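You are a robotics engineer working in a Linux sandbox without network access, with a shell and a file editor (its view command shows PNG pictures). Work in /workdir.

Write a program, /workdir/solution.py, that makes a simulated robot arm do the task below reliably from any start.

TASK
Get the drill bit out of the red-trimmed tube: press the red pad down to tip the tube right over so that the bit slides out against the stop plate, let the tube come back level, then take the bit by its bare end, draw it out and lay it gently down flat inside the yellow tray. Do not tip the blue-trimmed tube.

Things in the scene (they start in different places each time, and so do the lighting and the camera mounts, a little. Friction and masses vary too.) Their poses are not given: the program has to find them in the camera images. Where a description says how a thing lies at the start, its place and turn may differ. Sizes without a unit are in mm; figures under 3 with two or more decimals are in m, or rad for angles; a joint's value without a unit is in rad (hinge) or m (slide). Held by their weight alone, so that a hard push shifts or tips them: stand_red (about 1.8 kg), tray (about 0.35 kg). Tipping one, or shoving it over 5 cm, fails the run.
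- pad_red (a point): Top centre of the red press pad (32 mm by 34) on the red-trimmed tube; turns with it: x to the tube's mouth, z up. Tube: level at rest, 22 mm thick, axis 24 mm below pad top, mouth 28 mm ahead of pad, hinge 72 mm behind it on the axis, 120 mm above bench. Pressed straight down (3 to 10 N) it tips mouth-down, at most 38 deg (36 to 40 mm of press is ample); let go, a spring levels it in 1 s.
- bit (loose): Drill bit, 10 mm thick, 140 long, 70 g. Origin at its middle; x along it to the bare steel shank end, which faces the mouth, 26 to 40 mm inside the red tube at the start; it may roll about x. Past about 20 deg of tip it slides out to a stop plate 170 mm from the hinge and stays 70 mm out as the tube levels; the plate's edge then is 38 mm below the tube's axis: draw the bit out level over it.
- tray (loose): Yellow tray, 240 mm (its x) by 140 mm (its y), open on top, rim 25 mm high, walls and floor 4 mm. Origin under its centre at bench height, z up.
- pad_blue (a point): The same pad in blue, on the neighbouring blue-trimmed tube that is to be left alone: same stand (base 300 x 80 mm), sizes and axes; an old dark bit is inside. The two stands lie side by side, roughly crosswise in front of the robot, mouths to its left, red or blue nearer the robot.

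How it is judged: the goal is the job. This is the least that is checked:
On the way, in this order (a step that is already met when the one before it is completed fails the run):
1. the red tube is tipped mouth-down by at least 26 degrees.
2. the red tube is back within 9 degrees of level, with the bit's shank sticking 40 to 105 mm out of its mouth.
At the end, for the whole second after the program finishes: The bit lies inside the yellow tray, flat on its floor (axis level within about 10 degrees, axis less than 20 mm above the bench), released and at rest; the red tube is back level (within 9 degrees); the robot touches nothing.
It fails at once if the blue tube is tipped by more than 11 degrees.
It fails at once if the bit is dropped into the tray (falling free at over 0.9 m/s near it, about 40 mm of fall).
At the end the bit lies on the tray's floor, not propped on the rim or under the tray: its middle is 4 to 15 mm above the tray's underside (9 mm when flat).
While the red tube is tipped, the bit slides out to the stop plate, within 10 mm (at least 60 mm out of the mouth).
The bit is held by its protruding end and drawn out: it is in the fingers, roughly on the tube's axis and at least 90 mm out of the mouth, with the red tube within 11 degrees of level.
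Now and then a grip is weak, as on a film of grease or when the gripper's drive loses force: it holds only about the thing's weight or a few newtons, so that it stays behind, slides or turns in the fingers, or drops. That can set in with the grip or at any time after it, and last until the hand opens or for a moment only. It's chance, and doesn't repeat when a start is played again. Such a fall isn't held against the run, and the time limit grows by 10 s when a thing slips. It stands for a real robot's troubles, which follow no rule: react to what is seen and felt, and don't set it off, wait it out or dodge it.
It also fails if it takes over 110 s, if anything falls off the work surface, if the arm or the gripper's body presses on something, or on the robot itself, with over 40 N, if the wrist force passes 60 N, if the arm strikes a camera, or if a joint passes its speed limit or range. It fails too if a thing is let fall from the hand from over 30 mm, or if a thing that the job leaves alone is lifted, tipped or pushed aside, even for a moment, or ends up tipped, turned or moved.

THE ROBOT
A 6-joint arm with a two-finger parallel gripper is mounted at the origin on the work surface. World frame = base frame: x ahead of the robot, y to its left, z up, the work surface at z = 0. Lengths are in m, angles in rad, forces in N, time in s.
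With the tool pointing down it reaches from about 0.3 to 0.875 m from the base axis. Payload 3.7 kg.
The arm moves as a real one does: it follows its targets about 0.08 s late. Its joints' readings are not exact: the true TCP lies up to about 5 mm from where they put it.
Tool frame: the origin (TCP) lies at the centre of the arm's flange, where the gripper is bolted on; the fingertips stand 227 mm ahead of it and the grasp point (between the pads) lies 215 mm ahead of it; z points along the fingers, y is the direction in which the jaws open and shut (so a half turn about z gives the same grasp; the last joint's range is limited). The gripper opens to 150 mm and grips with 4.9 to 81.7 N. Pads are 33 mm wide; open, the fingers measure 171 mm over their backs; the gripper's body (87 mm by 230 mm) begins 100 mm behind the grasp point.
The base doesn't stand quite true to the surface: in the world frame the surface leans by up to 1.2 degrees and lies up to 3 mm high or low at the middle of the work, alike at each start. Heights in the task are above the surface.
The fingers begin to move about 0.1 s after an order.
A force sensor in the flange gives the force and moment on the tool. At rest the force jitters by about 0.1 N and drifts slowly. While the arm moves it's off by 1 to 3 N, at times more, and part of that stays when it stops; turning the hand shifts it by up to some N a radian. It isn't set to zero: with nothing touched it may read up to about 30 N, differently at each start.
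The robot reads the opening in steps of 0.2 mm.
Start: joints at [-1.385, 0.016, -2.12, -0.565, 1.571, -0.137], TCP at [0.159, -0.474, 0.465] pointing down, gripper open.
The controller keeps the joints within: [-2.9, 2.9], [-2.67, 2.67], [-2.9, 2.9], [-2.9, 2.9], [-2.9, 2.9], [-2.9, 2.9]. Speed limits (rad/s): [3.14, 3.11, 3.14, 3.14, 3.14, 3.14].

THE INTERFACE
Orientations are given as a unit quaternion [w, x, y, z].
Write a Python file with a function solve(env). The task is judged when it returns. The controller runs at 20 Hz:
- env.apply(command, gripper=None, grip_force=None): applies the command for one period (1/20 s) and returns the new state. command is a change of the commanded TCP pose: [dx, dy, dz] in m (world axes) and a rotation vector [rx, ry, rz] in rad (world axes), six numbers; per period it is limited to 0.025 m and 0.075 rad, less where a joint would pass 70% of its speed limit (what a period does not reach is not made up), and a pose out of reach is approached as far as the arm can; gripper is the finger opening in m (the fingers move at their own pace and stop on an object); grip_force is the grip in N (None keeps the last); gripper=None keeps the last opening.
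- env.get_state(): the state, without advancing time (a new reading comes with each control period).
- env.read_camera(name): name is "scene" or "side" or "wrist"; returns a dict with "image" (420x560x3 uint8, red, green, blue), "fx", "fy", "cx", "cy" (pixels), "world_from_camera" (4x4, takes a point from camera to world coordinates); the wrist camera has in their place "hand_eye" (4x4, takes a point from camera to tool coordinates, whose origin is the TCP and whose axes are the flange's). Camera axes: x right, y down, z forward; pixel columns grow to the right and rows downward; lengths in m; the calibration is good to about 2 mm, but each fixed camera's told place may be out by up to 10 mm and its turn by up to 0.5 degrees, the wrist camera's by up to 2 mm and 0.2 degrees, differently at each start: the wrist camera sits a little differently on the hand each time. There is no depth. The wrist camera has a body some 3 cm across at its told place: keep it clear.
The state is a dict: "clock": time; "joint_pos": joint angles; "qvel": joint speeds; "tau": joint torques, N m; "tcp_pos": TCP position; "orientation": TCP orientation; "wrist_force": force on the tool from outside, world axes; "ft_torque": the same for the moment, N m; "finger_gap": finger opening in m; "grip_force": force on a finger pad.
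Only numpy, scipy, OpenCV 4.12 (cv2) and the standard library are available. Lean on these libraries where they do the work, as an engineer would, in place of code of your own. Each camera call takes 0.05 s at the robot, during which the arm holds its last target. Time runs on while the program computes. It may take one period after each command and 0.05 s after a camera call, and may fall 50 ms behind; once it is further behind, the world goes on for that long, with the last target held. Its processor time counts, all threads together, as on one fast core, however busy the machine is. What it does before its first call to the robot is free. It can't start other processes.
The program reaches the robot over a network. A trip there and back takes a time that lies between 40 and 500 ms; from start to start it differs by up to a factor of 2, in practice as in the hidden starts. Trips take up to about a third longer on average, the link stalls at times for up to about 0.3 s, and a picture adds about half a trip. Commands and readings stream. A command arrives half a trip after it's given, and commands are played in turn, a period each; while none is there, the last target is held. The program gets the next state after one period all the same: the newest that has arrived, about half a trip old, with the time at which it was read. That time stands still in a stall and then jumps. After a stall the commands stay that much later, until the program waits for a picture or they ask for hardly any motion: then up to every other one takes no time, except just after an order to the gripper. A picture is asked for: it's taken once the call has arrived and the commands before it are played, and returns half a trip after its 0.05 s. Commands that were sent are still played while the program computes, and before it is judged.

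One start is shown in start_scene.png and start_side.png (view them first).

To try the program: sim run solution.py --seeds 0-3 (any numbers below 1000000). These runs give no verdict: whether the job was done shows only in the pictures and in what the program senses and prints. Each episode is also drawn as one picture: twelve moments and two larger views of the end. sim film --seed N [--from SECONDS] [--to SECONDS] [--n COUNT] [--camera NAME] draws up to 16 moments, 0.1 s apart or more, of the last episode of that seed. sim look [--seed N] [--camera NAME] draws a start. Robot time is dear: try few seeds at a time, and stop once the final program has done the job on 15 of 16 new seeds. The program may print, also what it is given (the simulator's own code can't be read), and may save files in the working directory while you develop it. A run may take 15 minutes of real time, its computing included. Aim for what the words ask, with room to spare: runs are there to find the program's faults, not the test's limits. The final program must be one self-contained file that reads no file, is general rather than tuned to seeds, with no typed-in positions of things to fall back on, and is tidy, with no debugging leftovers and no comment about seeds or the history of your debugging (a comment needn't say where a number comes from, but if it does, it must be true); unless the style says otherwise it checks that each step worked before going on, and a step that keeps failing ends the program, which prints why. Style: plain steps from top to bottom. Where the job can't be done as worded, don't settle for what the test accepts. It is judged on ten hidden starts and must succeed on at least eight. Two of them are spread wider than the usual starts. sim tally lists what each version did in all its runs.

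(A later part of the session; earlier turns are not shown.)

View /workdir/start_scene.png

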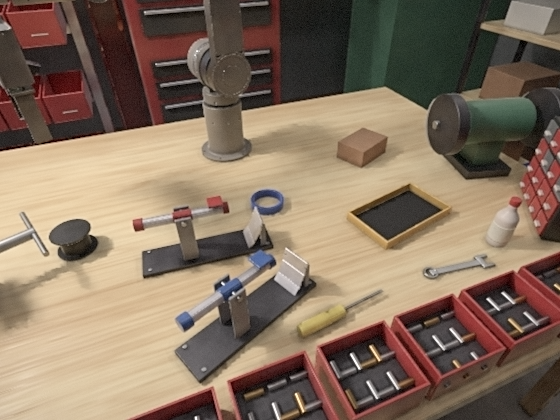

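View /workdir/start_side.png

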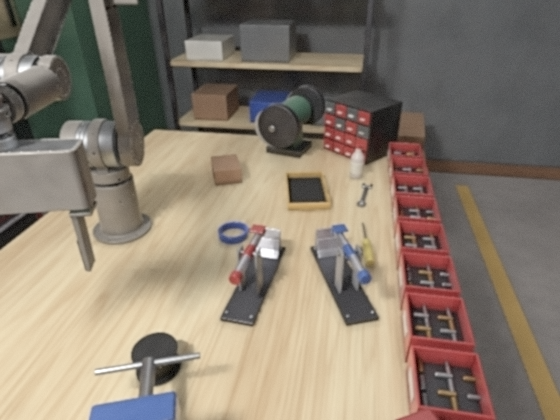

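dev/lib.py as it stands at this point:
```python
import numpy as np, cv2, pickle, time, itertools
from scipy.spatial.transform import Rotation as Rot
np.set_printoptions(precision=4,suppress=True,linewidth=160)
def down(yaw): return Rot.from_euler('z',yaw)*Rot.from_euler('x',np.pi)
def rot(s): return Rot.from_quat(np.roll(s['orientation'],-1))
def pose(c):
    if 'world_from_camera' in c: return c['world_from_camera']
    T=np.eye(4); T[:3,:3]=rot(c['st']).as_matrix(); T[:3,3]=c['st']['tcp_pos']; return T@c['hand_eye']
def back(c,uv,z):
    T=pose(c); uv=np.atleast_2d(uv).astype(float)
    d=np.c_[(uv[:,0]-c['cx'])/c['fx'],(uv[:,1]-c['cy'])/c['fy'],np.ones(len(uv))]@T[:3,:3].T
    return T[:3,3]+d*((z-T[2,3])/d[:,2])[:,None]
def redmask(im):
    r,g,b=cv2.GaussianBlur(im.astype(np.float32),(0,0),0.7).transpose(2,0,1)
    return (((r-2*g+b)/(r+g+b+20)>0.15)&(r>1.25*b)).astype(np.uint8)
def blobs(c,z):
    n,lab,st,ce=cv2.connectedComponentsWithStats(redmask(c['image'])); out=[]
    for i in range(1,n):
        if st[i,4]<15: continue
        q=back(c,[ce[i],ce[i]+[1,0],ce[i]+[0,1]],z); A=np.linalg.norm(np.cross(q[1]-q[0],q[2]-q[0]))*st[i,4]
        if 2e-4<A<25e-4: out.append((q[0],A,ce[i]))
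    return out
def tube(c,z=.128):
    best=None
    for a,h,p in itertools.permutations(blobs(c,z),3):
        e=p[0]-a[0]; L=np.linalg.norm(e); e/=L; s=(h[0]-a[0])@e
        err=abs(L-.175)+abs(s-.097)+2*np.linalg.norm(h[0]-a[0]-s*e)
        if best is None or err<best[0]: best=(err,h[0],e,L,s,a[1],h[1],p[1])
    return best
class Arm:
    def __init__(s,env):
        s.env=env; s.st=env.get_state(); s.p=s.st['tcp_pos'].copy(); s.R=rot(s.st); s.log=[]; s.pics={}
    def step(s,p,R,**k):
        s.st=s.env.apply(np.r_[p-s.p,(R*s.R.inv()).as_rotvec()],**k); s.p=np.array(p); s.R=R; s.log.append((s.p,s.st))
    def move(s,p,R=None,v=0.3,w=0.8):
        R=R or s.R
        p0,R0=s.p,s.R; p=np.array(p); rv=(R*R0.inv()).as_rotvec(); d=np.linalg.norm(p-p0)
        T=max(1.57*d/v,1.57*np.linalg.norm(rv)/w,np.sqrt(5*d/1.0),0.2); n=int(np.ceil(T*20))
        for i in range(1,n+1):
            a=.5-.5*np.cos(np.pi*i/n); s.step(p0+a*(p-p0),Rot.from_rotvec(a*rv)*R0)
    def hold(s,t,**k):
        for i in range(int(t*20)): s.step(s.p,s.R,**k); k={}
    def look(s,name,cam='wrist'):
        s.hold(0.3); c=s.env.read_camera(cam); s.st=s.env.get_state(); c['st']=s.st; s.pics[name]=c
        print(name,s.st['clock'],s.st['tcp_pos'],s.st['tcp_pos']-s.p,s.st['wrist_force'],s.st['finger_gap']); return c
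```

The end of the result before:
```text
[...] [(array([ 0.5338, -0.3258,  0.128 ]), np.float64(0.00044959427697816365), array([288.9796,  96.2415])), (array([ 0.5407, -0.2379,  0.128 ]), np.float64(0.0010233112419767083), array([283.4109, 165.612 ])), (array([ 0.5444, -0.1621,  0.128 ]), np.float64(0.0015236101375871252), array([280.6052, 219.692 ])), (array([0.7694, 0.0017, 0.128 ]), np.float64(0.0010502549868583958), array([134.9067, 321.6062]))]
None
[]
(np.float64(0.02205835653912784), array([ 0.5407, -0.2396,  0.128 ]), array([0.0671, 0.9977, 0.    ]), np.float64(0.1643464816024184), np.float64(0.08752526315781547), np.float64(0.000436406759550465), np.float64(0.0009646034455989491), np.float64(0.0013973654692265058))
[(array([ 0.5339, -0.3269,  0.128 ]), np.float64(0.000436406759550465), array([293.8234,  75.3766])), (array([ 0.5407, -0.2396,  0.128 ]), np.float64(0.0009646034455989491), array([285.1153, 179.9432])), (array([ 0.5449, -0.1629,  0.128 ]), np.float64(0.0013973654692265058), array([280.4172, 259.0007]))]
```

```bash
cd /workdir; sed -i 's/abs(L-.175)+abs(s-.097)/abs(L-.164)+abs(s-.088)/' dev/lib.py; cat dev/lib.py dev/b2.py > dev/p2.py; sim run dev/p2.py --seeds 15; cat > dev/show.py <<'E'
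import pickle,cv2,numpy as np,sys,glob,os
f=sys.argv[1] if sys.argv[1]!='-' else max(glob.glob('dev/d*.pk'),key=os.path.getmtime)
P=pickle.load(open(f,'rb'))[0]
ks=sys.argv[2:] or list(P)
ims=[]
for k in ks:
    k=k if k in P else int(k)
    im=P[k]['image'][:350,:,::-1].copy(); cv2.putText(im,str(k),(5,345),0,.6,(0,255,0),2); ims.append(im)
while len(ims)%3: ims.append(ims[0]*0)
cv2.imwrite('dev/m.png',np.vstack([np.hstack(ims[i:i+3]) for i in range(0,len(ims),3)]))
E
python3 dev/show.py - close l above pressed pressed_s bit bit2 bit3 at held out up tray bit_s
```

View /workdir/dev/m.png

```text
seed 15: ran (43.03 s)
  peaks (forces smoothed over 0.04 s; joint_speed as a share of its limit): {'wrist_N': 9.48, 'joint_speed': 0.28}
  printed:
    scene 0.875 [ 0.1586 -0.4742  0.4651] [ 0. -0.  0.] [-0.5012 -0.9105  1.4747] 0.149919
    over 4.6583 [ 0.5498 -0.1999  0.5604] [-0.0002  0.0001  0.0004] [-1.1101 -1.2143  1.4311] 0.149919
    (np.float64(0.0048911794081910685), array([ 0.4553, -0.2101,  0.128 ]), array([0.1046, 0.9945, 0.    ]), np.float64(0.16652886310049286), np.float64(0.08853938982371853), np.float64(0.00041131114313106346), np.float64(0.0008941018399345957), np.float64(0.0012754761421966232))
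    close 6.8083 [ 0.4623 -0.1445  0.4506] [ 0.0001 -0.0001  0.0006] [-0.2673 -0.9324  1.94  ] 0.149919
    (np.float64(0.0026256937225293954), array([ 0.4532, -0.2102,  0.128 ]), array([0.1314, 0.9913, 0.    ]), np.float64(0.16483188467027027), np.float64(0.08771790927049243), np.float64(0.000408467493169842), np.float64(0.0009251239549246383), np.float64(0.0014388856549473236))
    l 8.675 [ 0.3827 -0.1341  0.4502] [0.0001 0.0001 0.0002] [ 0.1301 -1.2677  2.3649] 0.149919
    (np.float64(0.006639000485466062), array([ 0.4502, -0.2095,  0.128 ]), array([ 0.1637,  0.9865, -0.    ]), np.float64(0.16497606595515724), np.float64(0.08742596313883587), np.float64(0.0004277677894897485), np.float64(0.0009327390580334008), np.float64(0.0014222337473165606))
    r 10.875 [ 0.5411 -0.1552  0.4505] [-0.0001  0.      0.0005] [-0.8382 -1.1756  1.8598] 0.149919
    (np.float64(0.003939830447925851), array([ 0.4553, -0.2109,  0.128 ]), array([0.105 , 0.9945, 0.    ]), np.float64(0.16521054944873262), np.float64(0.08777416822061826), np.float64(0.00042447082292416656), np.float64(0.0009082943419263278), np.float64(0.0013368678394906125))
    above 12.8333 [ 0.4619 -0.1446  0.3907] [0.     0.0001 0.0007] [-0.2616 -1.5138  2.0988] 0.000531
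    pressed 17.55 [ 0.4624 -0.1448  0.3383] [ 0.0005 -0.      0.0013] [0.5846 1.5722 8.446 ] 0.000531
    pressed_s 18.7417 [ 0.4624 -0.1448  0.3383] [ 0.0005 -0.0001  0.0013] [0.5274 1.4999 8.3374] 0.000531
    bit 22.5333 [ 0.4723 -0.0664  0.4205] [0.     0.     0.0005] [-0.4075 -1.3417  2.6306] 0.060003
    bit2 24.3 [ 0.4795 -0.0119  0.4001] [-0.      0.      0.0001] [-0.3335 -1.2085  1.7567] 0.060003
    bit3 26.1417 [ 0.4102 -0.0027  0.4002] [0.0001 0.     0.0002] [-0.072  -0.8261  2.0245] 0.060003
    bit_s 27.2583 [ 0.4102 -0.0027  0.4002] [0.     0.     0.0002] [-0.1836 -0.7839  2.1684] 0.060003
    at 30.1583 [ 0.4722 -0.0664  0.3352] [-0.      0.0001  0.0002] [-0.3483 -1.4892  2.8382] 0.060003
    held 32.4833 [ 0.4722 -0.0664  0.3353] [-0.      0.0001  0.0003] [-0.259  -0.9689  2.4124] 0.009204
    out 36.125 [0.4841 0.0228 0.3353] [-0.      0.      0.0003] [-0.182  -1.1062  2.2872] 0.009204
    up 38.825 [0.4841 0.0228 0.4202] [-0.      0.      0.0002] [-0.3114 -1.4319  1.0507] 0.009204
    tray 41.4 [0.5499 0.2801 0.5004] [-0.0001  0.0001  0.0004] [ 0.1245 -1.2085  1.4547] 0.009204
seed 15 drawn, picture: /workdir/pics/film_5_15.png
1 run
```

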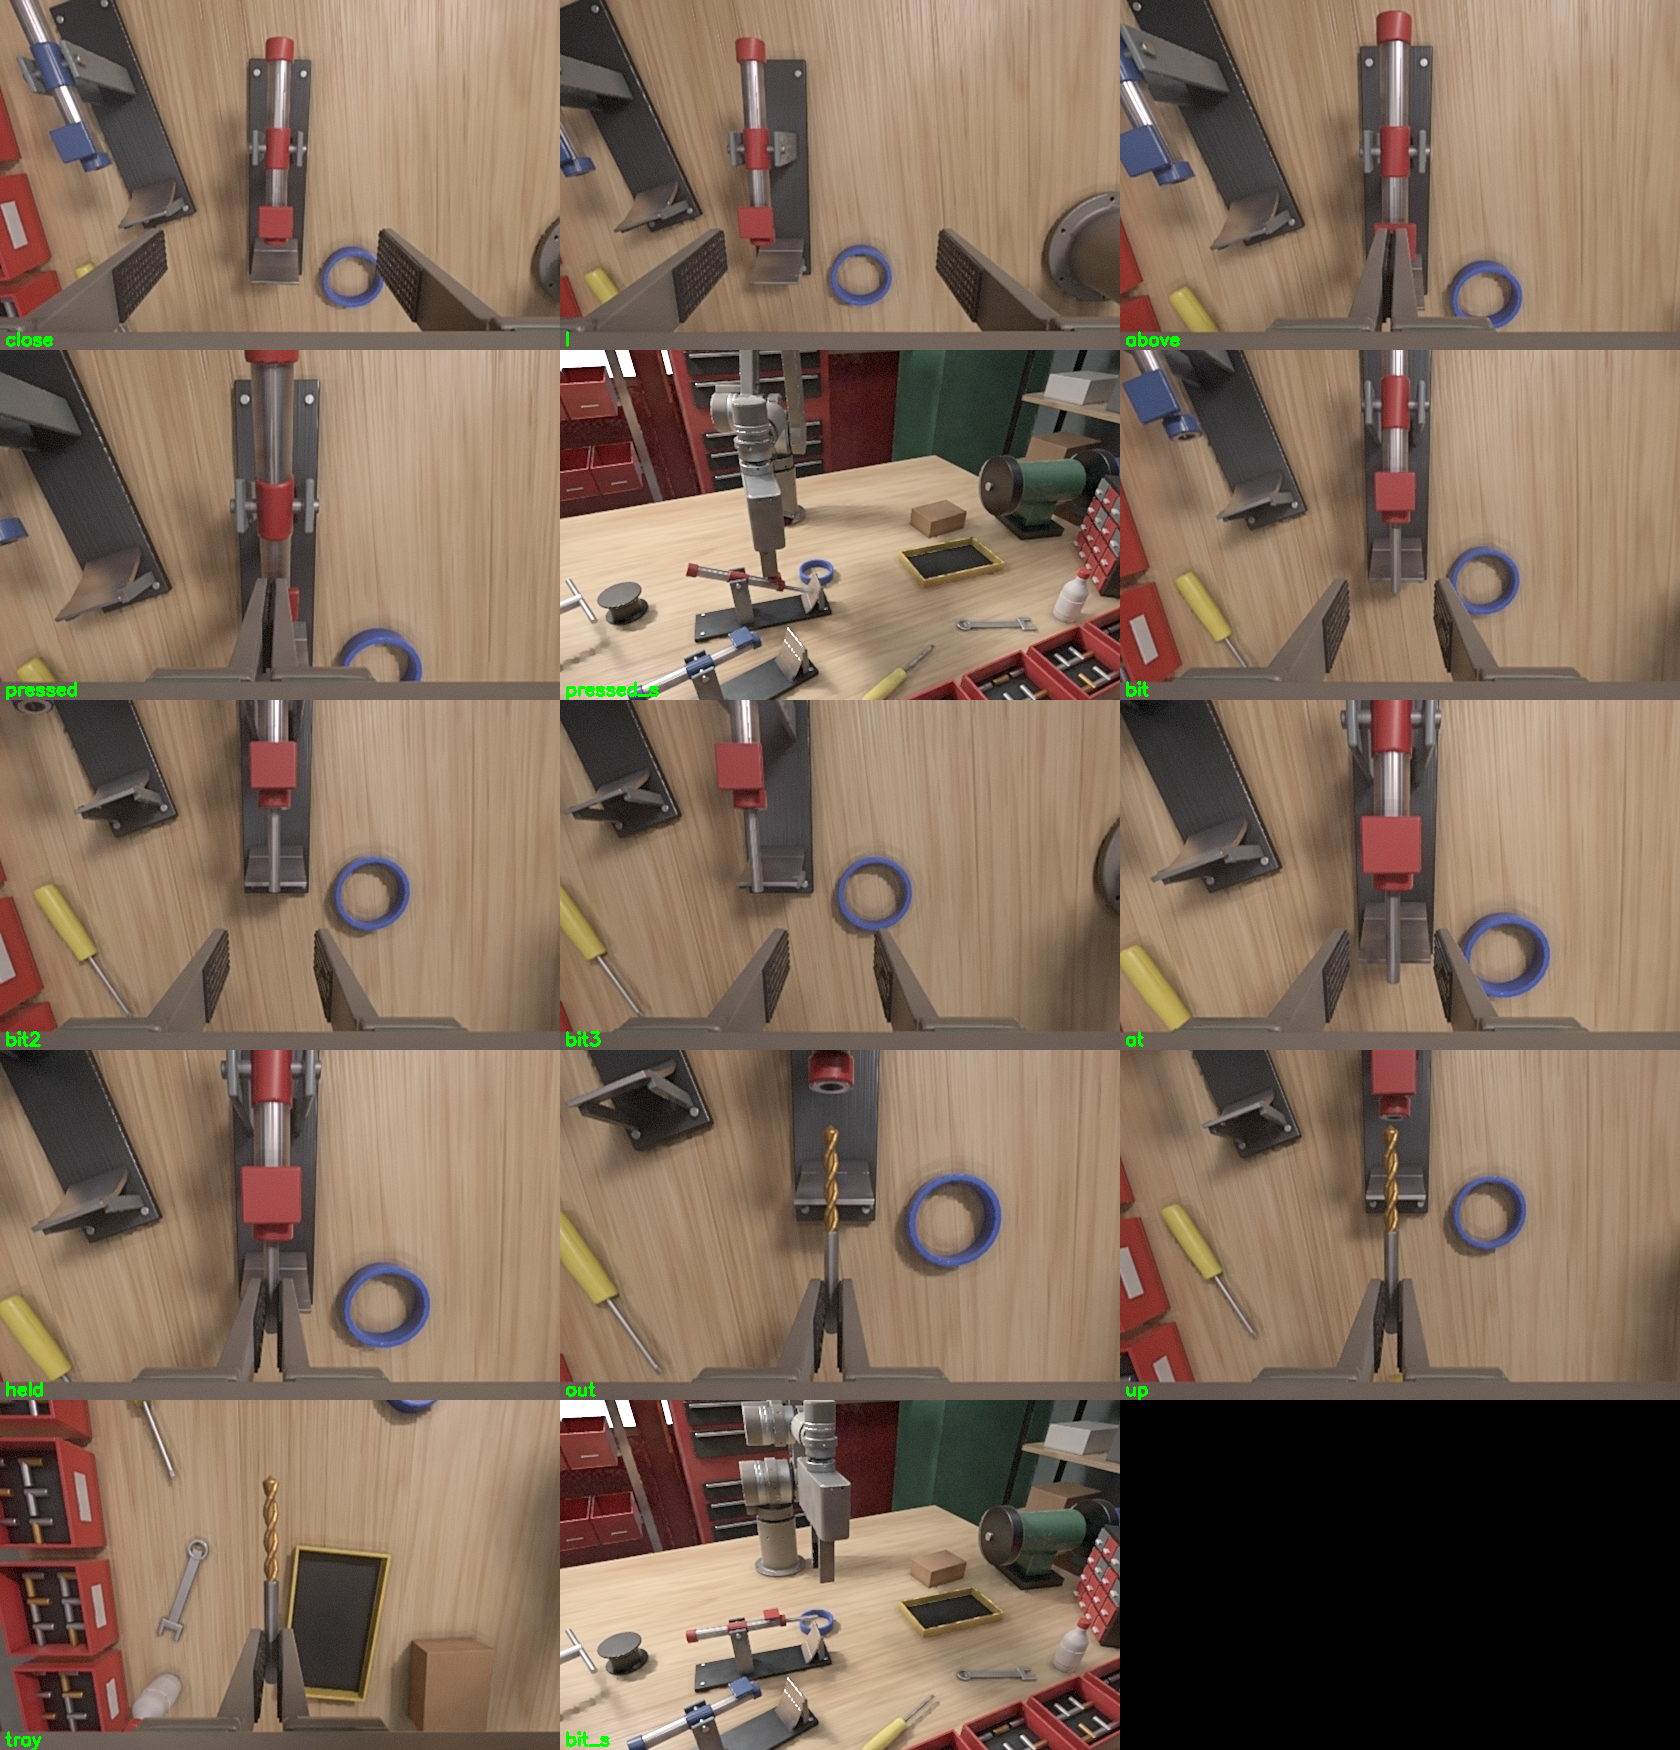

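```bash
cd /workdir; cat > dev/a.py <<'E'
import sys,glob;sys.path.insert(0,'dev')
from lib import *
P,l=pickle.load(open(glob.glob('dev/d2_*')[0],'rb'))
def tri(obs):
    A=np.zeros((3,3));b=np.zeros(3);L=[]
    for c,uv in obs:
        o=pose(c)[:3,3]; d=back(c,uv,0)[0]-o; d/=np.linalg.norm(d); M=np.eye(3)-np.outer(d,d); A+=M;b+=M@o;L.append((M,o))
    x=np.linalg.solve(A,b); return x,[round(1e3*np.linalg.norm(M@(x-o)),2) for M,o in L]
h=np.array([.4532,-.2102,0]);e=np.array([.1314,.9913,0])
def ob(k,s):
    b=min(blobs(P[k],.128),key=lambda b:np.linalg.norm((b[0]-h-s*e)[:2])); return P[k],b[2]
for ks in (['l','r'],['l','r','close','over'],['close','over']):
    for s in (-.088,0,.077): x,r=tri([ob(k,s) for k in ks]); print(ks,x,(x-h)@e,(x-h)@np.cross([0,0,1],e),r)
print(tri([ob(k,.077) for k in ['bit2','bit3']]))
for p,s in l:
    if 13.5<s['clock']<20.8 or 30<s['clock']<35: print(s['clock'],p[2].round(4),s['tcp_pos'][2].round(4),s['wrist_force'],s['ft_torque'],s['finger_gap'],s['grip_force'])
cv2.imwrite('dev/m.png',np.hstack([cv2.resize(P[k]['image'][60:340,200:350,::-1],None,fx=3,fy=3,interpolation=cv2.INTER_CUBIC) for k in ['bit','at','out','tray']]))
E
python3 dev/a.py | awk 'NR<12||NR%3==0'
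```

View /workdir/dev/m.png

```text
['l', 'r'] [ 0.4414 -0.3003  0.1148] -0.09082802294355899 -0.0001673151940833397 [np.float64(0.54), np.float64(0.54)]
['l', 'r'] [ 0.4529 -0.2097  0.1177] 0.00044357306665161994 0.0003182223013912724 [np.float64(0.39), np.float64(0.39)]
['l', 'r'] [ 0.4634 -0.1354  0.1338] 0.0755157845642021 -0.00026097412625952223 [np.float64(0.38), np.float64(0.38)]
['l', 'r', 'close', 'over'] [ 0.4418 -0.2997  0.1159] -0.09017041704991056 -0.00047741599921223533 [np.float64(0.63), np.float64(0.93), np.float64(0.56), np.float64(1.16)]
['l', 'r', 'close', 'over'] [ 0.4531 -0.2094  0.1184] 0.0007660598516404466 0.00018240896201693625 [np.float64(0.32), np.float64(0.75), np.float64(0.37), np.float64(0.96)]
['l', 'r', 'close', 'over'] [ 0.4636 -0.1352  0.1339] 0.07567630358132657 -0.0004392546049413201 [np.float64(0.27), np.float64(0.57), np.float64(0.41), np.float64(0.64)]
['close', 'over'] [ 0.4426 -0.2988  0.1194] -0.08923491274737265 -0.0011765254140144298 [np.float64(0.56), np.float64(0.56)]
['close', 'over'] [ 0.4536 -0.2094  0.1212] 0.0008626741253097773 -0.0002555055250284799 [np.float64(0.5), np.float64(0.5)]
['close', 'over'] [ 0.4639 -0.1355  0.1351] 0.07545720946277308 -0.0007423233957877856 [np.float64(0.46), np.float64(0.46)]
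(array([ 0.4638, -0.1372,  0.128 ]), [np.float64(0.65), np.float64(0.65)])
13.5083 0.3822 0.3905 [-0.0249 -1.1098  2.2218] [-0.011  -0.0275 -0.0131] 0.000531 0.0
13.5583 0.3812 0.3905 [-0.2907 -1.2586  2.1289] [-0.0347 -0.0301 -0.0237] 0.000531 0.0
13.7083 0.3776 0.3899 [-0.7073 -1.6335  1.7637] [-0.0122 -0.0186 -0.0367] 0.000531 0.0
13.9 0.3736 0.3879 [-0.7535 -1.375   1.6426] [ 0.0026 -0.0173 -0.0461] 0.000531 0.0
14.075 0.3694 0.3853 [-0.7603 -1.0241  1.9991] [-0.0288 -0.0196 -0.0306] 0.000531 0.0
14.2333 0.365 0.3826 [-0.8018 -1.3399  2.5066] [-0.0088 -0.0327 -0.0355] 0.000531 0.0
14.3833 0.3605 0.3791 [-0.1117 -1.2627  2.2656] [-0.0291 -0.0222 -0.0213] 0.000531 0.0
14.5083 0.3562 0.3759 [-0.1918 -1.1138  2.6248] [-0.0457 -0.021  -0.0156] 0.000531 0.0
14.6583 0.352 0.3721 [-0.4588 -1.2903  1.9581] [-0.028  -0.0267 -0.026 ] 0.000531 0.0
14.775 0.3482 0.37 [-0.3474 -1.7852  2.389 ] [-0.0249 -0.0097 -0.0184] 0.000531 0.0
14.925 0.3448 0.3653 [-0.606  -1.7251  2.6713] [-0.0241 -0.0416 -0.0472] 0.000531 0.0
15.0583 0.3419 0.362 [-1.4113  2.2239 10.1541] [ 0.7825  0.3734 -0.0802] 0.000531 3.737808536079683
15.2583 0.3396 0.3567 [-0.9909  3.238  10.3242] [ 1.0112  0.0392 -0.0502] 0.000531 4.115906921704209
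15.4083 0.338 0.3527 [ 0.3123  3.4816 11.3059] [ 1.0723 -0.0518 -0.0035] 0.000531 4.129603632263752
15.4333 0.3372 0.352 [ 0.2829  2.8302 11.433 ] [ 1.0428 -0.0465 -0.0308] 0.000531 4.108061136103061
15.5417 0.337 0.3494 [-0.1663  3.3116 11.1013] [ 1.0816 -0.1256 -0.0352] 0.000531 4.066385111186719
15.825 0.337 0.3434 [0.4635 3.0666 9.6819] [ 0.9922 -0.2057 -0.0228] 0.000531 3.8513357604301746
16.0167 0.337 0.3406 [0.129  2.3092 9.7623] [ 0.8993 -0.2488 -0.0227] 0.000531 3.558980786428947
16.1667 0.337 0.3392 [0.6012 2.4334 8.7656] [ 0.7953 -0.3314 -0.026 ] 0.000531 3.164371656102958
16.275 0.337 0.3386 [0.7198 1.6212 8.8446] [ 0.6281 -0.2632  0.0003] 0.000531 3.200137285011806
16.4083 0.337 0.3383 [0.4811 1.727  8.4855] [ 0.6005 -0.2989 -0.0259] 0.000531 3.0822692653873673
17.6333 0.337 0.3383 [0.4764 1.5529 8.6927] [ 0.6129 -0.274  -0.0224] 0.000531 3.067017736611888
17.775 0.337 0.3383 [0.4892 1.6017 8.5196] [ 0.613  -0.2626 -0.0328] 0.000531 3.067214080811027
18.8583 0.338 0.3383 [0.5122 1.5028 8.5533] [ 0.5995 -0.2715 -0.0248] 0.000531 3.067167176395742
18.9667 0.341 0.3383 [0.4736 1.6741 8.5448] [ 0.6138 -0.2776 -0.0285] 0.000531 3.0671299226560222
19.1583 0.3456 0.3383 [0.3444 1.6092 8.6276] [ 0.6087 -0.28   -0.014 ] 0.000531 3.066987543643336
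19.3083 0.3517 0.3383 [0.4241 1.5304 8.3052] [ 0.6014 -0.2677 -0.0281] 0.000531 3.0669645620037045
19.475 0.3586 0.3383 [0.5049 1.6934 8.5717] [ 0.5997 -0.2867 -0.0335] 0.000531 3.0668607079587673
19.6333 0.3659 0.3384 [1.9523 0.6638 7.9999] [ 0.419  -0.6353 -0.012 ] 0.000531 2.9558783316747395
19.7833 0.3731 0.3402 [ 1.8886 -0.8335  6.532 ] [ 0.035  -0.5738 -0.0032] 0.000531 2.0464552448174445
19.9 0.3795 0.3432 [ 1.1011 -1.3023  4.4523] [-0.1373 -0.3829  0.0095] 0.000531 1.5126983715254028
20.05 0.3846 0.3486 [-0.3479 -2.4565  3.4889] [-0.2829 -0.0559 -0.0117] 0.000531 0.9159288125056264
20.225 0.3882 0.3565 [-0.4213 -1.4068  2.1896] [-0.0881  0.0018 -0.0201] 0.000531 0.28485731425412997
20.375 0.3899 0.3639 [-0.4207 -1.0507  1.3992] [-0.0135  0.0077 -0.0241] 0.000531 0.0
20.525 0.3904 0.3714 [-0.1934 -1.2306  2.3749] [-0.019  -0.0221 -0.0185] 0.000531 0.0
20.6833 0.3956 0.3785 [-0.8344 -1.441   2.3434] [-0.017  -0.031  -0.0359] 0.000531 0.0
30.2083 0.335 0.3352 [-0.5357 -1.4669  2.6025] [-0.0377 -0.0052 -0.0316] 0.060003 0.0
30.3583 0.335 0.3353 [-0.3759 -1.2971  2.6414] [-0.0424 -0.0343 -0.0181] 0.060003 0.0
30.5167 0.335 0.3353 [-0.2548 -1.1774  2.6778] [-0.0442 -0.0364 -0.0315] 0.060003 0.0
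30.625 0.335 0.3353 [-0.3534 -1.1512  2.4056] [-0.0388 -0.0245 -0.0288] 0.060003 0.0
30.7583 0.335 0.3353 [-0.4317 -0.9902  2.6276] [-0.0489 -0.0362 -0.0255] 0.060003 0.0
30.9167 0.335 0.3353 [-0.3439 -1.1657  2.5532] [-0.0411 -0.0361 -0.0067] 0.057171 0.0
31.0667 0.335 0.3353 [-0.0787 -1.0963  2.4469] [-0.0431 -0.0328 -0.0311] 0.03363 0.0
31.175 0.335 0.3353 [-0.1704 -1.1748  2.6244] [-0.0392 -0.0336 -0.0233] 0.014513999999999999 0.0
31.325 0.335 0.3353 [-0.1048 -1.1502  2.6179] [-0.023  -0.0603 -0.0034] 0.009204 29.974600764680872
32.5917 0.335 0.3353 [-0.1775 -1.0623  2.7227] [-0.0396 -0.0655 -0.0034] 0.009204 29.974394087084875
32.7417 0.335 0.3353 [-0.1407 -1.081   2.667 ] [-0.0419 -0.0707 -0.0217] 0.009204 29.974489871092374
32.8833 0.335 0.3353 [ 0.008  -0.7015  2.5397] [-0.0395 -0.0804 -0.0294] 0.009204 29.97457212880363
33.0333 0.335 0.3353 [-0.2988 -0.6967  2.5792] [-0.0338 -0.0961 -0.0187] 0.009204 29.97458824702335
33.1833 0.335 0.3353 [-0.4897 -1.0805  2.7448] [-0.0901 -0.0198 -0.014 ] 0.009204 29.972385868022684
33.3417 0.335 0.3353 [-0.469  -0.7262  2.1502] [-0.0619 -0.0374 -0.0117] 0.009204 29.970660104336275
33.4917 0.335 0.3353 [-0.2478 -0.7381  2.3599] [-0.0244 -0.052  -0.0129] 0.009204 29.97016250883462
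33.6333 0.335 0.3353 [-0.6255 -1.8633  2.3016] [-0.0211 -0.0345 -0.024 ] 0.009204 29.970494085027894
33.7833 0.335 0.3353 [-1.3749 -1.7073  1.4173] [ 0.0368 -0.0318 -0.0437] 0.009204 29.97045188476477
33.8667 0.335 0.3353 [-0.9308 -1.7073  1.1674] [ 0.0191 -0.0253 -0.0326] 0.009204 29.97035907701502
34.0167 0.335 0.3356 [-0.8757 -1.5278  1.2617] [-0.0076 -0.0166 -0.0347] 0.009204 29.97059830406215
34.1833 0.335 0.3361 [-0.6415 -1.4795  1.7174] [ 0.0084 -0.043  -0.0347] 0.009204 29.971431965750526
34.2583 0.335 0.3362 [-1.5019 -1.4731  2.1548] [ 0.002  -0.0523 -0.0473] 0.009204 29.973015713585482
34.5333 0.335 0.3356 [-0.9704 -1.8778  1.2319] [ 0.0103 -0.0464 -0.0343] 0.009204 29.970167530336767
34.6083 0.335 0.3355 [-0.6211 -1.4329  1.7872] [ 0.0233 -0.0259 -0.026 ] 0.009204 29.96970344967849
34.8333 0.335 0.3354 [-0.1806 -1.7264  0.5766] [ 0.0523 -0.0302 -0.0166] 0.009204 29.969938403810374
34.9833 0.335 0.3353 [-0.171  -1.084   2.3296] [-0.0118 -0.0303 -0.0142] 0.009204 29.96991859654372
```

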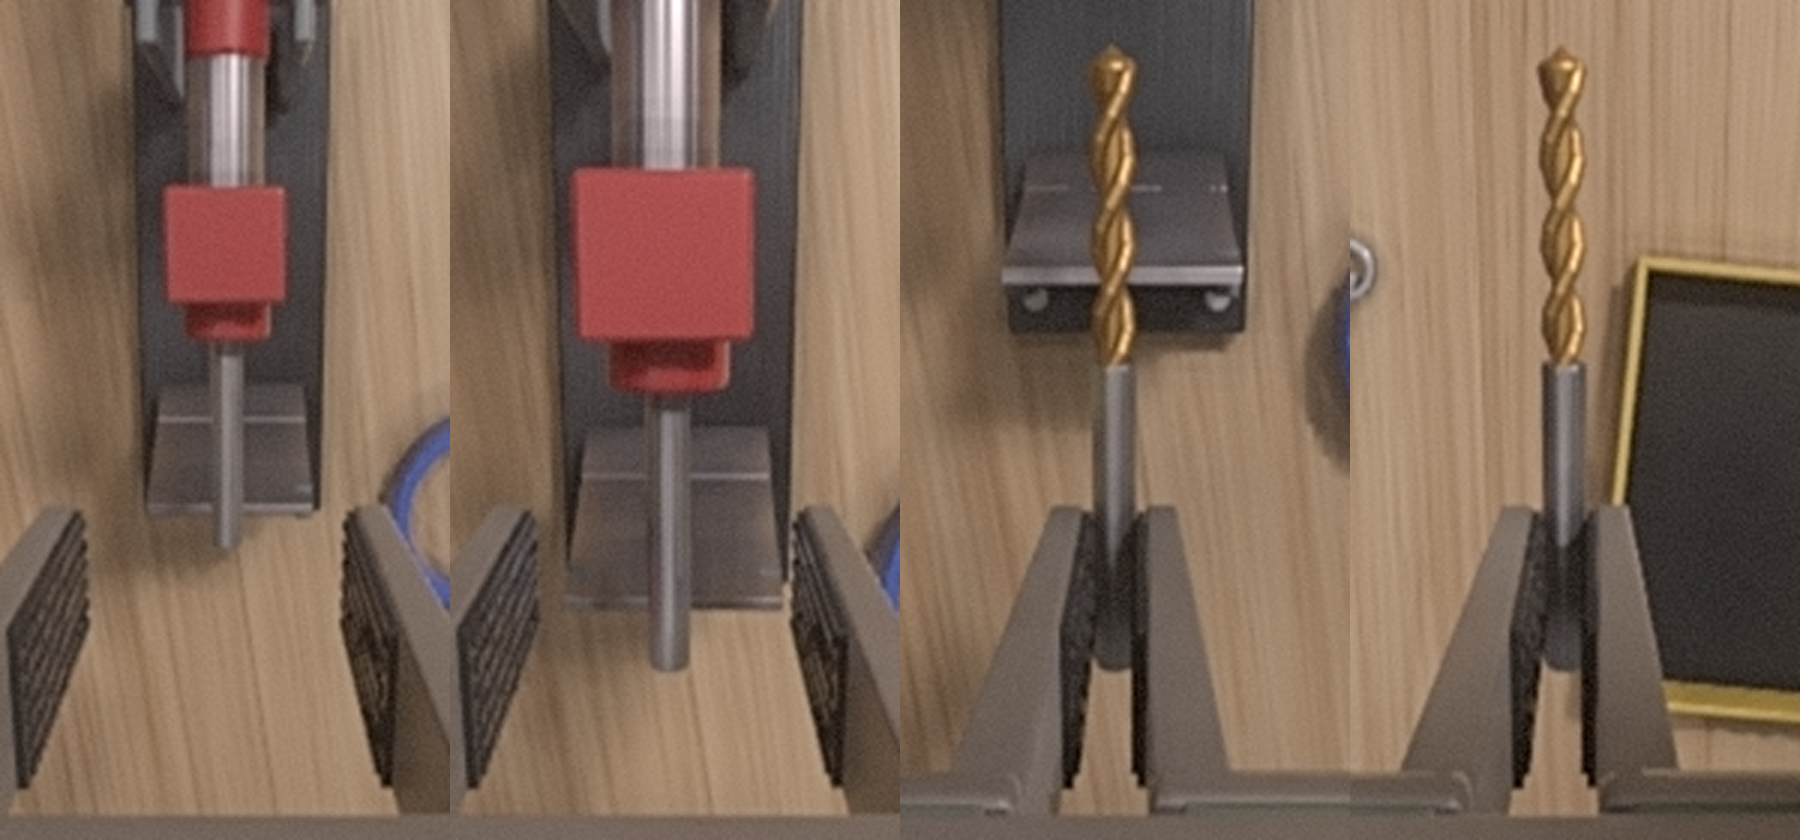

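```bash
cd /workdir; cat > dev/a.py <<'E'
import sys,glob;sys.path.insert(0,'dev')
from lib import *
P,l=pickle.load(open(glob.glob('dev/d2_*')[0],'rb'))
h=np.array([.4532,-.2102,0]);e=np.array([.1314,.9913,0])
for k in ['over','close']:
  for s,z in ((-.088,0),(0,0),(.077,.019)):
    b=min(blobs(P[k],.113+z),key=lambda b:np.linalg.norm((b[0]-h-s*e)[:2])); print(k,(b[0]-h)@e,(b[0]-h)@np.cross([0,0,1],e))
ims=[cv2.imread(f'pics/look_{i}.png')[130:340,240:520] for i in [1,2,3]+list(range(5,17))]+[cv2.imread('start_scene.png')[130:340,240:520]]
out=[]
for im in ims:
    b,g,r=cv2.GaussianBlur(im.astype(np.float32),(0,0),.7).transpose(2,0,1)
    y=(g-b)/(r+g+b+20); w=np.median(y); print(round(w,3),np.percentile(y,[90,98,99.5]).round(3), np.median(im.reshape(-1,3),0))
    out.append(np.hstack([im,cv2.cvtColor((np.clip((y-w)/.12,0,1)*255).astype(np.uint8),8)]))
out.append(out[0]*0);out.append(out[0]*0)
cv2.imwrite('dev/m.png',np.vstack([np.hstack(out[i:i+3]) for i in range(0,18,3)]))
E
python3 dev/a.py
```

View /workdir/dev/m.png

```text
over -0.08922772576325458 -1.0333474405063935e-05
over 0.0025155934127168026 0.0015179392025267593
over 0.07696572111267692 -1.0876792730896018e-07
close -0.09123686986800197 -0.0009427937911848459
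close 0.0008165981222390859 -0.00015333345031683814
close 0.07592356349405385 -0.000731606188998465
0.063 [0.079 0.133 0.155] [128. 160. 181.]
0.06 [0.073 0.12  0.139] [130. 161. 185.]
0.058 [0.07  0.114 0.127] [130. 159. 188.]
0.065 [0.077 0.115 0.127] [129. 162. 187.]
0.057 [0.078 0.124 0.141] [114. 139. 162.]
0.057 [0.069 0.116 0.127] [128. 158. 187.]
0.054 [0.068 0.112 0.125] [130. 159. 190.]
0.056 [0.065 0.104 0.124] [142. 172. 198.]
0.06 [0.074 0.117 0.144] [123. 153. 174.]
0.057 [0.072 0.123 0.134] [138. 169. 194.]
0.059 [0.07  0.108 0.131] [117. 143. 167.]
0.063 [0.081 0.128 0.144] [108. 135. 155.]
0.052 [0.071 0.12  0.133] [133. 160. 190.]
0.054 [0.067 0.105 0.117] [123. 148. 174.]
0.056 [0.072 0.12  0.139] [130. 157. 181.]
0.063 [0.078 0.121 0.14 ] [126. 157. 178.]
```

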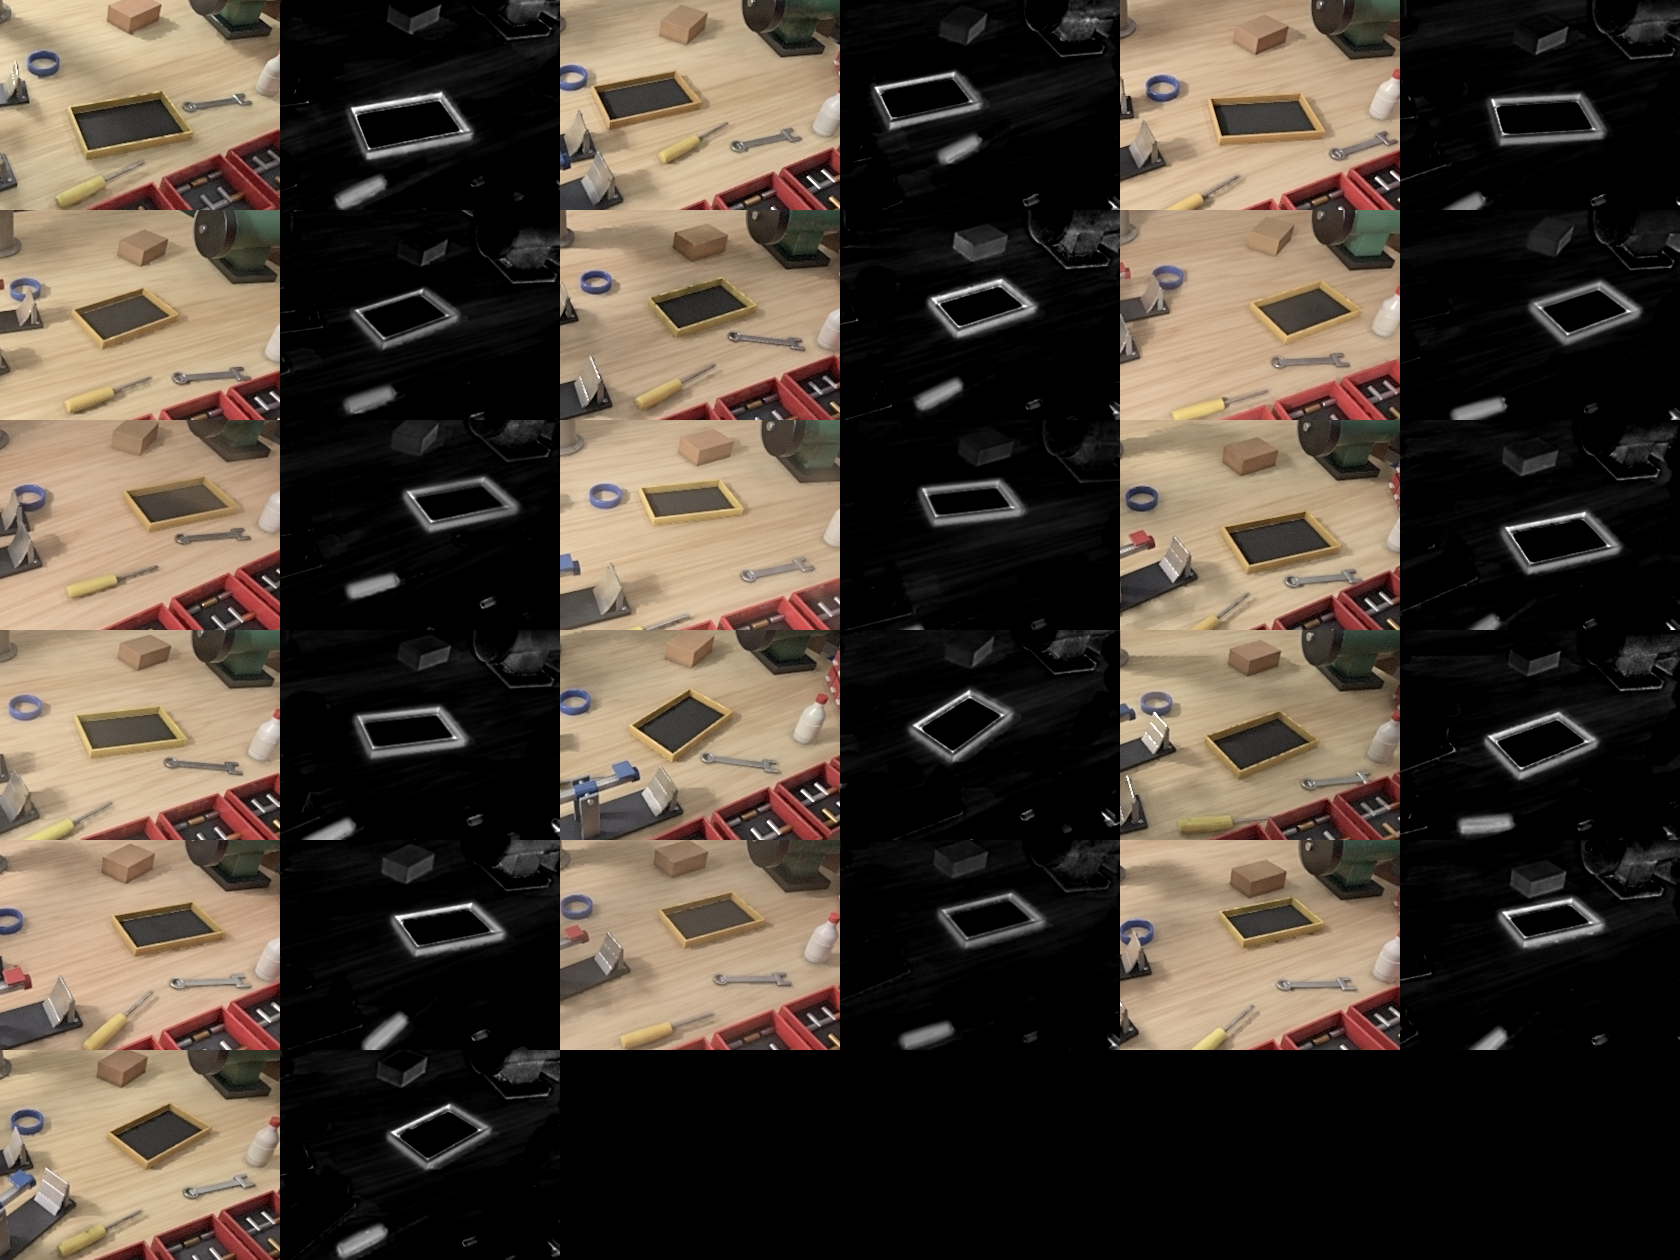

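```bash
cd /workdir; cat > solution.py <<'E'
"""Tip the red tube, draw the drill bit out of it and lay the bit in the yellow tray.

The hand always points straight down. Its pose is the point between the fingertips
and a yaw, the heading from that point to the wrist camera. Lengths are in metres.
"""
import itertools
from collections import namedtuple

import cv2
import numpy as np
from scipy.ndimage import map_coordinates, uniform_filter1d
from scipy.spatial.transform import Rotation

PERIOD = 0.05
UP = np.array([0.0, 0.0, 1.0])
ATTEMPTS = 3

# Hand.
FINGER_LENGTH = 0.227       # flange to fingertips
CAMERA_OFFSET = 0.082       # fingertips to camera, along the yaw
WRIST_RANGE = 2.65          # usable turn of the last joint, either way
EMPTY_GAP = 0.005           # fingers closer than this hold nothing
CARRY_FORCE = 25.0
PIVOT_FORCE = 6.0           # light enough for the bit to turn between the pads

# Tube: distances from the hinge along the axis, and heights above the axis.
AXIS_HEIGHT = 0.120
PAD_TOP = 0.024
MOUTH = 0.100
STOP_PLATE = 0.170
TRIM = [(-0.091, 0.0), (0.0, 0.0), (0.076, 0.019)]   # end cap, collar, pad with mouth ring
PRESS_AT = 0.066            # the fingertips cover the pad's rear edge throughout the stroke
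PRESS_DEPTH = 0.037

# Bit and tray.
BIT_LENGTH = 0.140
BIT_RADIUS = 0.005
FLUTE_LENGTH = 0.066
GRIP_FROM_END = 0.041
GRIP_DEPTH = 0.009          # fingertips below the bit's axis
TRAY_INSIDE = np.array([0.232, 0.132])
TRAY_FLOOR = 0.004

# Fingertip heights above the bench.
SURVEY_HEIGHT = 0.33
LOOK_HEIGHT = 0.235
CARRY_HEIGHT = 0.19

Tube = namedtuple("Tube", "hinge axis")     # axis: level unit vector towards the mouth
Tray = namedtuple("Tray", "centre axis")    # centre of the floor; axis along the long side
Bit = namedtuple("Bit", "tip axis")         # axis: unit vector from the tip to the shank


class StepFailed(Exception):
    pass


def wrap(angle):
    return (angle + np.pi) % (2 * np.pi) - np.pi


def heading(vector):
    return np.arctan2(vector[1], vector[0])


def direction(angle):
    return np.array([np.cos(angle), np.sin(angle), 0.0])


def unit(vector):
    return vector / np.linalg.norm(vector)


def across(vector):
    return unit(np.cross(UP, vector))


def at_height(point, z):
    return np.array([point[0], point[1], z])


# ---------------------------------------------------------------- vision

class View:
    """A picture with the pose of its camera."""

    def __init__(self, shot, world_from_camera):
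        self.image = shot["image"].astype(np.float32)
        self.focal = np.array([shot["fx"], shot["fy"]])
        self.principal = np.array([shot["cx"], shot["cy"]])
        self.turn, self.eye = world_from_camera[:3, :3], world_from_camera[:3, 3]

    def on_plane(self, pixels, z):
        """The points at height z that the pixels show."""
        xy = (np.atleast_2d(pixels) - self.principal) / self.focal
        rays = np.c_[xy, np.ones(len(xy))] @ self.turn.T
        return self.eye + rays * ((z - self.eye[2]) / rays[:, 2:])

    def pixels(self, points):
        local = (points - self.eye) @ self.turn
        return local[..., :2] / local[..., 2:] * self.focal + self.principal

    def sample(self, layer, points):
        """A one-channel picture's values at world points."""
        uv = self.pixels(points)
        return map_coordinates(layer, [uv[..., 1], uv[..., 0]], order=1, mode="nearest")

    def shares(self):
        """Each pixel's red, green and blue as shares of its brightness."""
        smooth = cv2.GaussianBlur(self.image, (0, 0), 0.7)
        return np.moveaxis(smooth / (smooth.sum(axis=2, keepdims=True) + 20), 2, 0)


def strip(origin, axis, along, sideways):
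    """A grid of world points, indexed [along, sideways]."""
    return (origin + np.asarray(along)[:, None, None] * axis
            + np.asarray(sideways)[None, :, None] * across(axis))


def find_tube(view, bench, colour="red"):
    """The tube, as three patches of its trim colour in line and rightly spaced."""
    r, g, b = view.shares()
    mask = (r - 2 * g + b > 0.13) & (r > 1.25 * b) if colour == "red" else b - r > 0.14
    _, _, stats, centres = cv2.connectedComponentsWithStats(mask.astype(np.uint8))
    z = bench + AXIS_HEIGHT
    patches = []
    for area, centre in zip(stats[1:, cv2.CC_STAT_AREA], centres[1:]):
        o, du, dv = view.on_plane(centre + [[0, 0], [1, 0], [0, 1]], z)
        if 2e-4 < area * np.linalg.norm(np.cross(du - o, dv - o)) < 25e-4:
            patches.append([view.on_plane(centre, z + rise)[0] for _, rise in TRIM])
    spacing = np.array(TRIM)[:, :1]
    best, least = None, 0.008
    for triple in itertools.permutations(patches, 3):
        points = np.array([at_height(patch[i], z) for i, patch in enumerate(triple)])
        axis = unit(points[2] - points[0])
        hinges = points - spacing * axis
        misfit = np.linalg.norm(hinges - hinges.mean(axis=0), axis=1).max()
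        if misfit < least:
            best, least = Tube(hinges.mean(axis=0), axis), misfit
    return best


def find_tray(view, bench):
    """The tray, as a yellow ring around a rectangle of the right size."""
    _, g, b = view.shares()
    yellow = g - b - np.median((g - b)[100:320])
    best, least = None, 0.05
    for threshold in (0.015, 0.025, 0.04):
        rings, family = cv2.findContours((yellow > threshold).astype(np.uint8),
                                         cv2.RETR_CCOMP, cv2.CHAIN_APPROX_SIMPLE)
        for i, ring in enumerate(rings):
            is_hole = family[0, i, 3] >= 0
            if not is_hole or cv2.contourArea(ring) < 500:
                continue
            outline = view.on_plane(ring[:, 0], bench + 0.012)[:, :2].astype(np.float32)
            centre, size, degrees = cv2.minAreaRect(outline)
            misfit = np.abs(np.sort(size)[::-1] - TRAY_INSIDE).max()
            if misfit < least and cv2.contourArea(outline) > 0.8 * np.prod(size):
                axis = direction(np.radians(degrees + (90 if size[1] > size[0] else 0)))
                best, least = Tray(at_height(centre, bench + TRAY_FLOOR), axis), misfit
    return best


def shank_out(before, after, tube):
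    """How far the shank sticks out, from what changed between two views from one place."""
    along = np.arange(MOUTH + 0.006, MOUTH + 0.125, 0.001)
    points = strip(tube.hinge, tube.axis, along, np.arange(-12, 13) * 0.001)
    change = np.stack([after.sample(after.image[..., c], points)
                       - before.sample(before.image[..., c], points) for c in range(3)], axis=2)
    change = uniform_filter1d(change, 3, axis=0)
    flanks = np.concatenate([change[:, :4], change[:, -4:]], axis=1).mean(axis=1, keepdims=True)
    ridge = np.abs(change - flanks)[:, 7:-7].mean(axis=(1, 2))
    evidence = np.cumsum(np.clip(ridge - 7.0, -5.0, 5.0))
    return along[evidence.argmax()] - MOUTH if evidence.max() > 20 else 0.0


def find_bit(view, z):
    """The bit as it appears on the plane at height z: gold flutes in line with a grey shank.

    Returns the tip and the end of the flutes.
    """
    r, g, b = view.shares()
    warm = r - b
    wood = np.median(warm[:320])
    gold = (warm > wood + 0.06) & (g - b > 0.3 * warm) & (g - b < 0.7 * warm)
    gold = cv2.morphologyEx(gold.astype(np.uint8), cv2.MORPH_CLOSE, np.ones((3, 3), np.uint8))
    count, labels, stats, _ = cv2.connectedComponentsWithStats(gold)
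    best, least = None, 0.6 * wood
    for i in np.flatnonzero(stats[1:, cv2.CC_STAT_AREA] > 50) + 1:
        points = view.on_plane(np.argwhere(labels == i)[:, ::-1], z)
        centre = points.mean(axis=0)
        spread, axes = np.linalg.eigh(np.cov(points.T))
        _, width, length = np.sqrt(12 * np.abs(spread))
        if not (0.035 < length < 0.095 and width < 0.018):
            continue
        for axis in (axes[:, 2], -axes[:, 2]):
            shank = strip(centre, axis, np.linspace(0.6, 1.3, 20) * length, [0.0])
            tint = np.abs(view.sample(warm, shank)).mean()
            if tint < least:
                best, least = centre + np.outer([-0.5, 0.5], axis) * length, tint
    return best


def triangulate(eyes, points):
    """The point nearest to the lines of sight from the eyes through the points."""
    normals = [np.eye(3) - np.outer(unit(p - e), unit(p - e)) for e, p in zip(eyes, points)]
    return np.linalg.solve(sum(normals), sum(n @ e for n, e in zip(normals, eyes)))


# ---------------------------------------------------------------- motion

def rotation_of(state):
    return Rotation.from_quat(np.roll(state["orientation"], -1))


def wrist_turn(point, yaw):
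    """Roughly the last joint's angle with the hand at this pose."""
    return wrap(heading(point) - 0.12 - yaw)


class Arm:
    def __init__(self, env):
        self.env = env
        self.state = env.get_state()
        self.rotation = rotation_of(self.state)
        self.yaw = heading(self.rotation.apply([1, 0, 0]))
        self.tips = self.measured

    @property
    def measured(self):
        return self.state["tcp_pos"] - FINGER_LENGTH * UP

    @property
    def holding(self):
        return self.state["finger_gap"] > EMPTY_GAP

    def step(self, tips, yaw, **fingers):
        rotation = Rotation.from_euler("xz", [np.pi, yaw])
        command = np.r_[tips - self.tips, (rotation * self.rotation.inv()).as_rotvec()]
        self.state = self.env.apply(command, **fingers)
        self.tips, self.yaw, self.rotation = tips, yaw, rotation

    def wait(self, seconds):
        for _ in range(round(seconds / PERIOD)):
            self.step(self.tips, self.yaw)

    def fingers(self, gap=None, force=None):
        self.step(self.tips, self.yaw, gripper=gap, grip_force=force)

    @staticmethod
    def ease(length, speed):
        """Shares of a path, one for each period, starting and ending at rest."""
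        seconds = max(np.pi / 2 * length / speed, np.sqrt(4 * length), 0.2)
        return 0.5 - 0.5 * np.cos(np.linspace(0, np.pi, int(seconds / PERIOD) + 2)[1:])

    def move(self, tips, yaw=None, speed=0.4):
        """Move in a straight line, turning the way that the last joint allows."""
        start, start_yaw, turn = self.tips, self.yaw, 0.0
        if yaw is not None:
            end_turn = np.clip(wrist_turn(tips, yaw), -2.8, 2.8)
            turn = heading(tips) - heading(start) - end_turn + wrist_turn(start, start_yaw)
        for share in self.ease(max(np.linalg.norm(tips - start), abs(turn) * speed / 1.2), speed):
            self.step(start + share * (tips - start), start_yaw + share * turn)

    def rise_to(self, z, speed=0.25):
        self.move(at_height(self.tips, z), speed=speed)

    def settle(self):
        """Wait until the readings show the arm at rest at its target."""
        self.wait(0.2)
        for _ in range(30):
            if (np.linalg.norm(self.measured - self.tips) < 0.0015
                    and np.abs(self.state["qvel"]).max() < 0.01):
                break
            self.wait(PERIOD)

    def resting_force(self):
        self.settle()
        readings = []
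        for _ in range(4):
            self.wait(PERIOD)
            readings.append(self.state["wrist_force"])
        return np.mean(readings, axis=0)

    def feel_down(self, lowest, force):
        """Lower the hand until it bears on something, and say whether it did.

        The target never leads the late readings by much, which bounds the force.
        """
        rest = self.resting_force()[2]
        for _ in range(round(12 / PERIOD)):
            if self.state["wrist_force"][2] - rest > force:
                self.step(at_height(self.tips, self.measured[2]), self.yaw)
                return True
            if self.measured[2] < lowest + 0.001:
                break
            z = max(self.tips[2] - 0.0005, self.measured[2] - 0.003, lowest)
            self.step(at_height(self.tips, min(z, self.tips[2])), self.yaw)
        return False

    def grip(self):
        """Close the fingers and say whether they hold something."""
        self.fingers(0.0, CARRY_FORCE)
        for _ in range(round(2 / PERIOD)):
            if self.state["finger_gap"] < 0.013:
                break
            self.wait(PERIOD)
        self.wait(0.25)
        return self.holding

    def look(self, camera="wrist"):
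        if camera != "wrist":
            shot = self.env.read_camera(camera)
            return View(shot, shot["world_from_camera"])
        self.wait(0.3)
        shot = self.env.read_camera(camera)
        self.state = self.env.get_state()
        world_from_tool = np.eye(4)
        world_from_tool[:3, :3] = rotation_of(self.state).as_matrix()
        world_from_tool[:3, 3] = self.state["tcp_pos"]
        return View(shot, world_from_tool @ shot["hand_eye"])

    def look_at(self, point, height, yaw):
        """A wrist picture with the point in the middle of the unobstructed view."""
        tips = at_height(point - 0.04 * direction(yaw), height)
        reach = np.hypot(*tips[:2])
        tips[:2] *= np.clip(reach, 0.34, 0.78) / reach
        self.move(tips, yaw)
        return self.look()


# ---------------------------------------------------------------- steps

def yaw_along(arm, point, axis):
    """Of the two yaws along an axis, the nearer one that the last joint can reach."""
    def cost(yaw):
        turn = wrist_turn(point, yaw)
        return abs(turn) > WRIST_RANGE, abs(turn - wrist_turn(arm.tips, arm.yaw))
    return min(heading(axis), heading(-axis), key=cost)


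def locate_tray(arm):
    """Spot the tray with a fixed camera and measure it with the wrist camera."""
    for camera in ("scene", "side"):
        rough = find_tray(arm.look(camera), 0.0)
        if rough is None:
            continue
        arm.move(np.array([0.5, -0.2, SURVEY_HEIGHT - 0.05]), -np.pi / 2)
        yaw = yaw_along(arm, rough.centre, rough.axis)
        tray = find_tray(arm.look_at(rough.centre, LOOK_HEIGHT, yaw), 0.0)
        if tray is not None:
            return tray
    raise StepFailed("the yellow tray is not to be seen")


def inspect_tube(arm, tube):
    """A picture from above the hinge, showing the tube and the space ahead of it."""
    arm.move(at_height(tube.hinge + 0.08 * tube.axis, LOOK_HEIGHT), heading(-tube.axis))
    return arm.look()


def locate_tube(arm):
    """Sweep the bench in front of the robot for the red tube, then look at it closely."""
    for y in (-0.18, -0.33, -0.03):
        arm.move(np.array([0.55, y, SURVEY_HEIGHT]), -np.pi / 2)
        rough = find_tube(arm.look(), 0.0)
        if rough is None:
            continue
        view = inspect_tube(arm, rough)
        tube = find_tube(view, 0.0)
        if tube is not None:
            return tube, view
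    raise StepFailed("the red tube is not to be seen")


def press_pad(arm, tube):
    """Tip the tube with closed fingers and let it back. Returns the felt height of the pad."""
    expected = tube.hinge[2] + PAD_TOP
    arm.fingers(0.0, CARRY_FORCE)
    arm.move(at_height(tube.hinge + PRESS_AT * tube.axis, expected + 0.035),
             heading(-tube.axis), speed=0.1)
    arm.rise_to(expected + 0.014)
    rest = arm.resting_force()[2]
    pad_top, last_free = None, arm.measured[2]
    while arm.tips[2] > (expected - 0.028 if pad_top is None else pad_top - PRESS_DEPTH):
        arm.step(arm.tips - 0.0008 * UP, arm.yaw)
        push = arm.state["wrist_force"][2] - rest
        if push > 25:
            break
        if pad_top is None and (push > 3.5 or arm.state["grip_force"] > 0.5):
            pad_top = (last_free + arm.measured[2]) / 2
        last_free = arm.measured[2]
    arm.wait(1.0)
    arm.rise_to(expected + 0.015, speed=0.06)
    return pad_top


def slide_bit_out(arm, tube, before):
    """Press until the shank is seen out at the stop plate with the tube level again."""
    for _ in range(ATTEMPTS):
        pad_top = press_pad(arm, tube)
        arm.fingers(0.06)
        bench = tube.hinge[2] - AXIS_HEIGHT if pad_top is None else pad_top - PAD_TOP - AXIS_HEIGHT
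        arm.move(before.tips, before.yaw)
        seen = find_tube(arm.look(), bench)
    return None
E
echo
```

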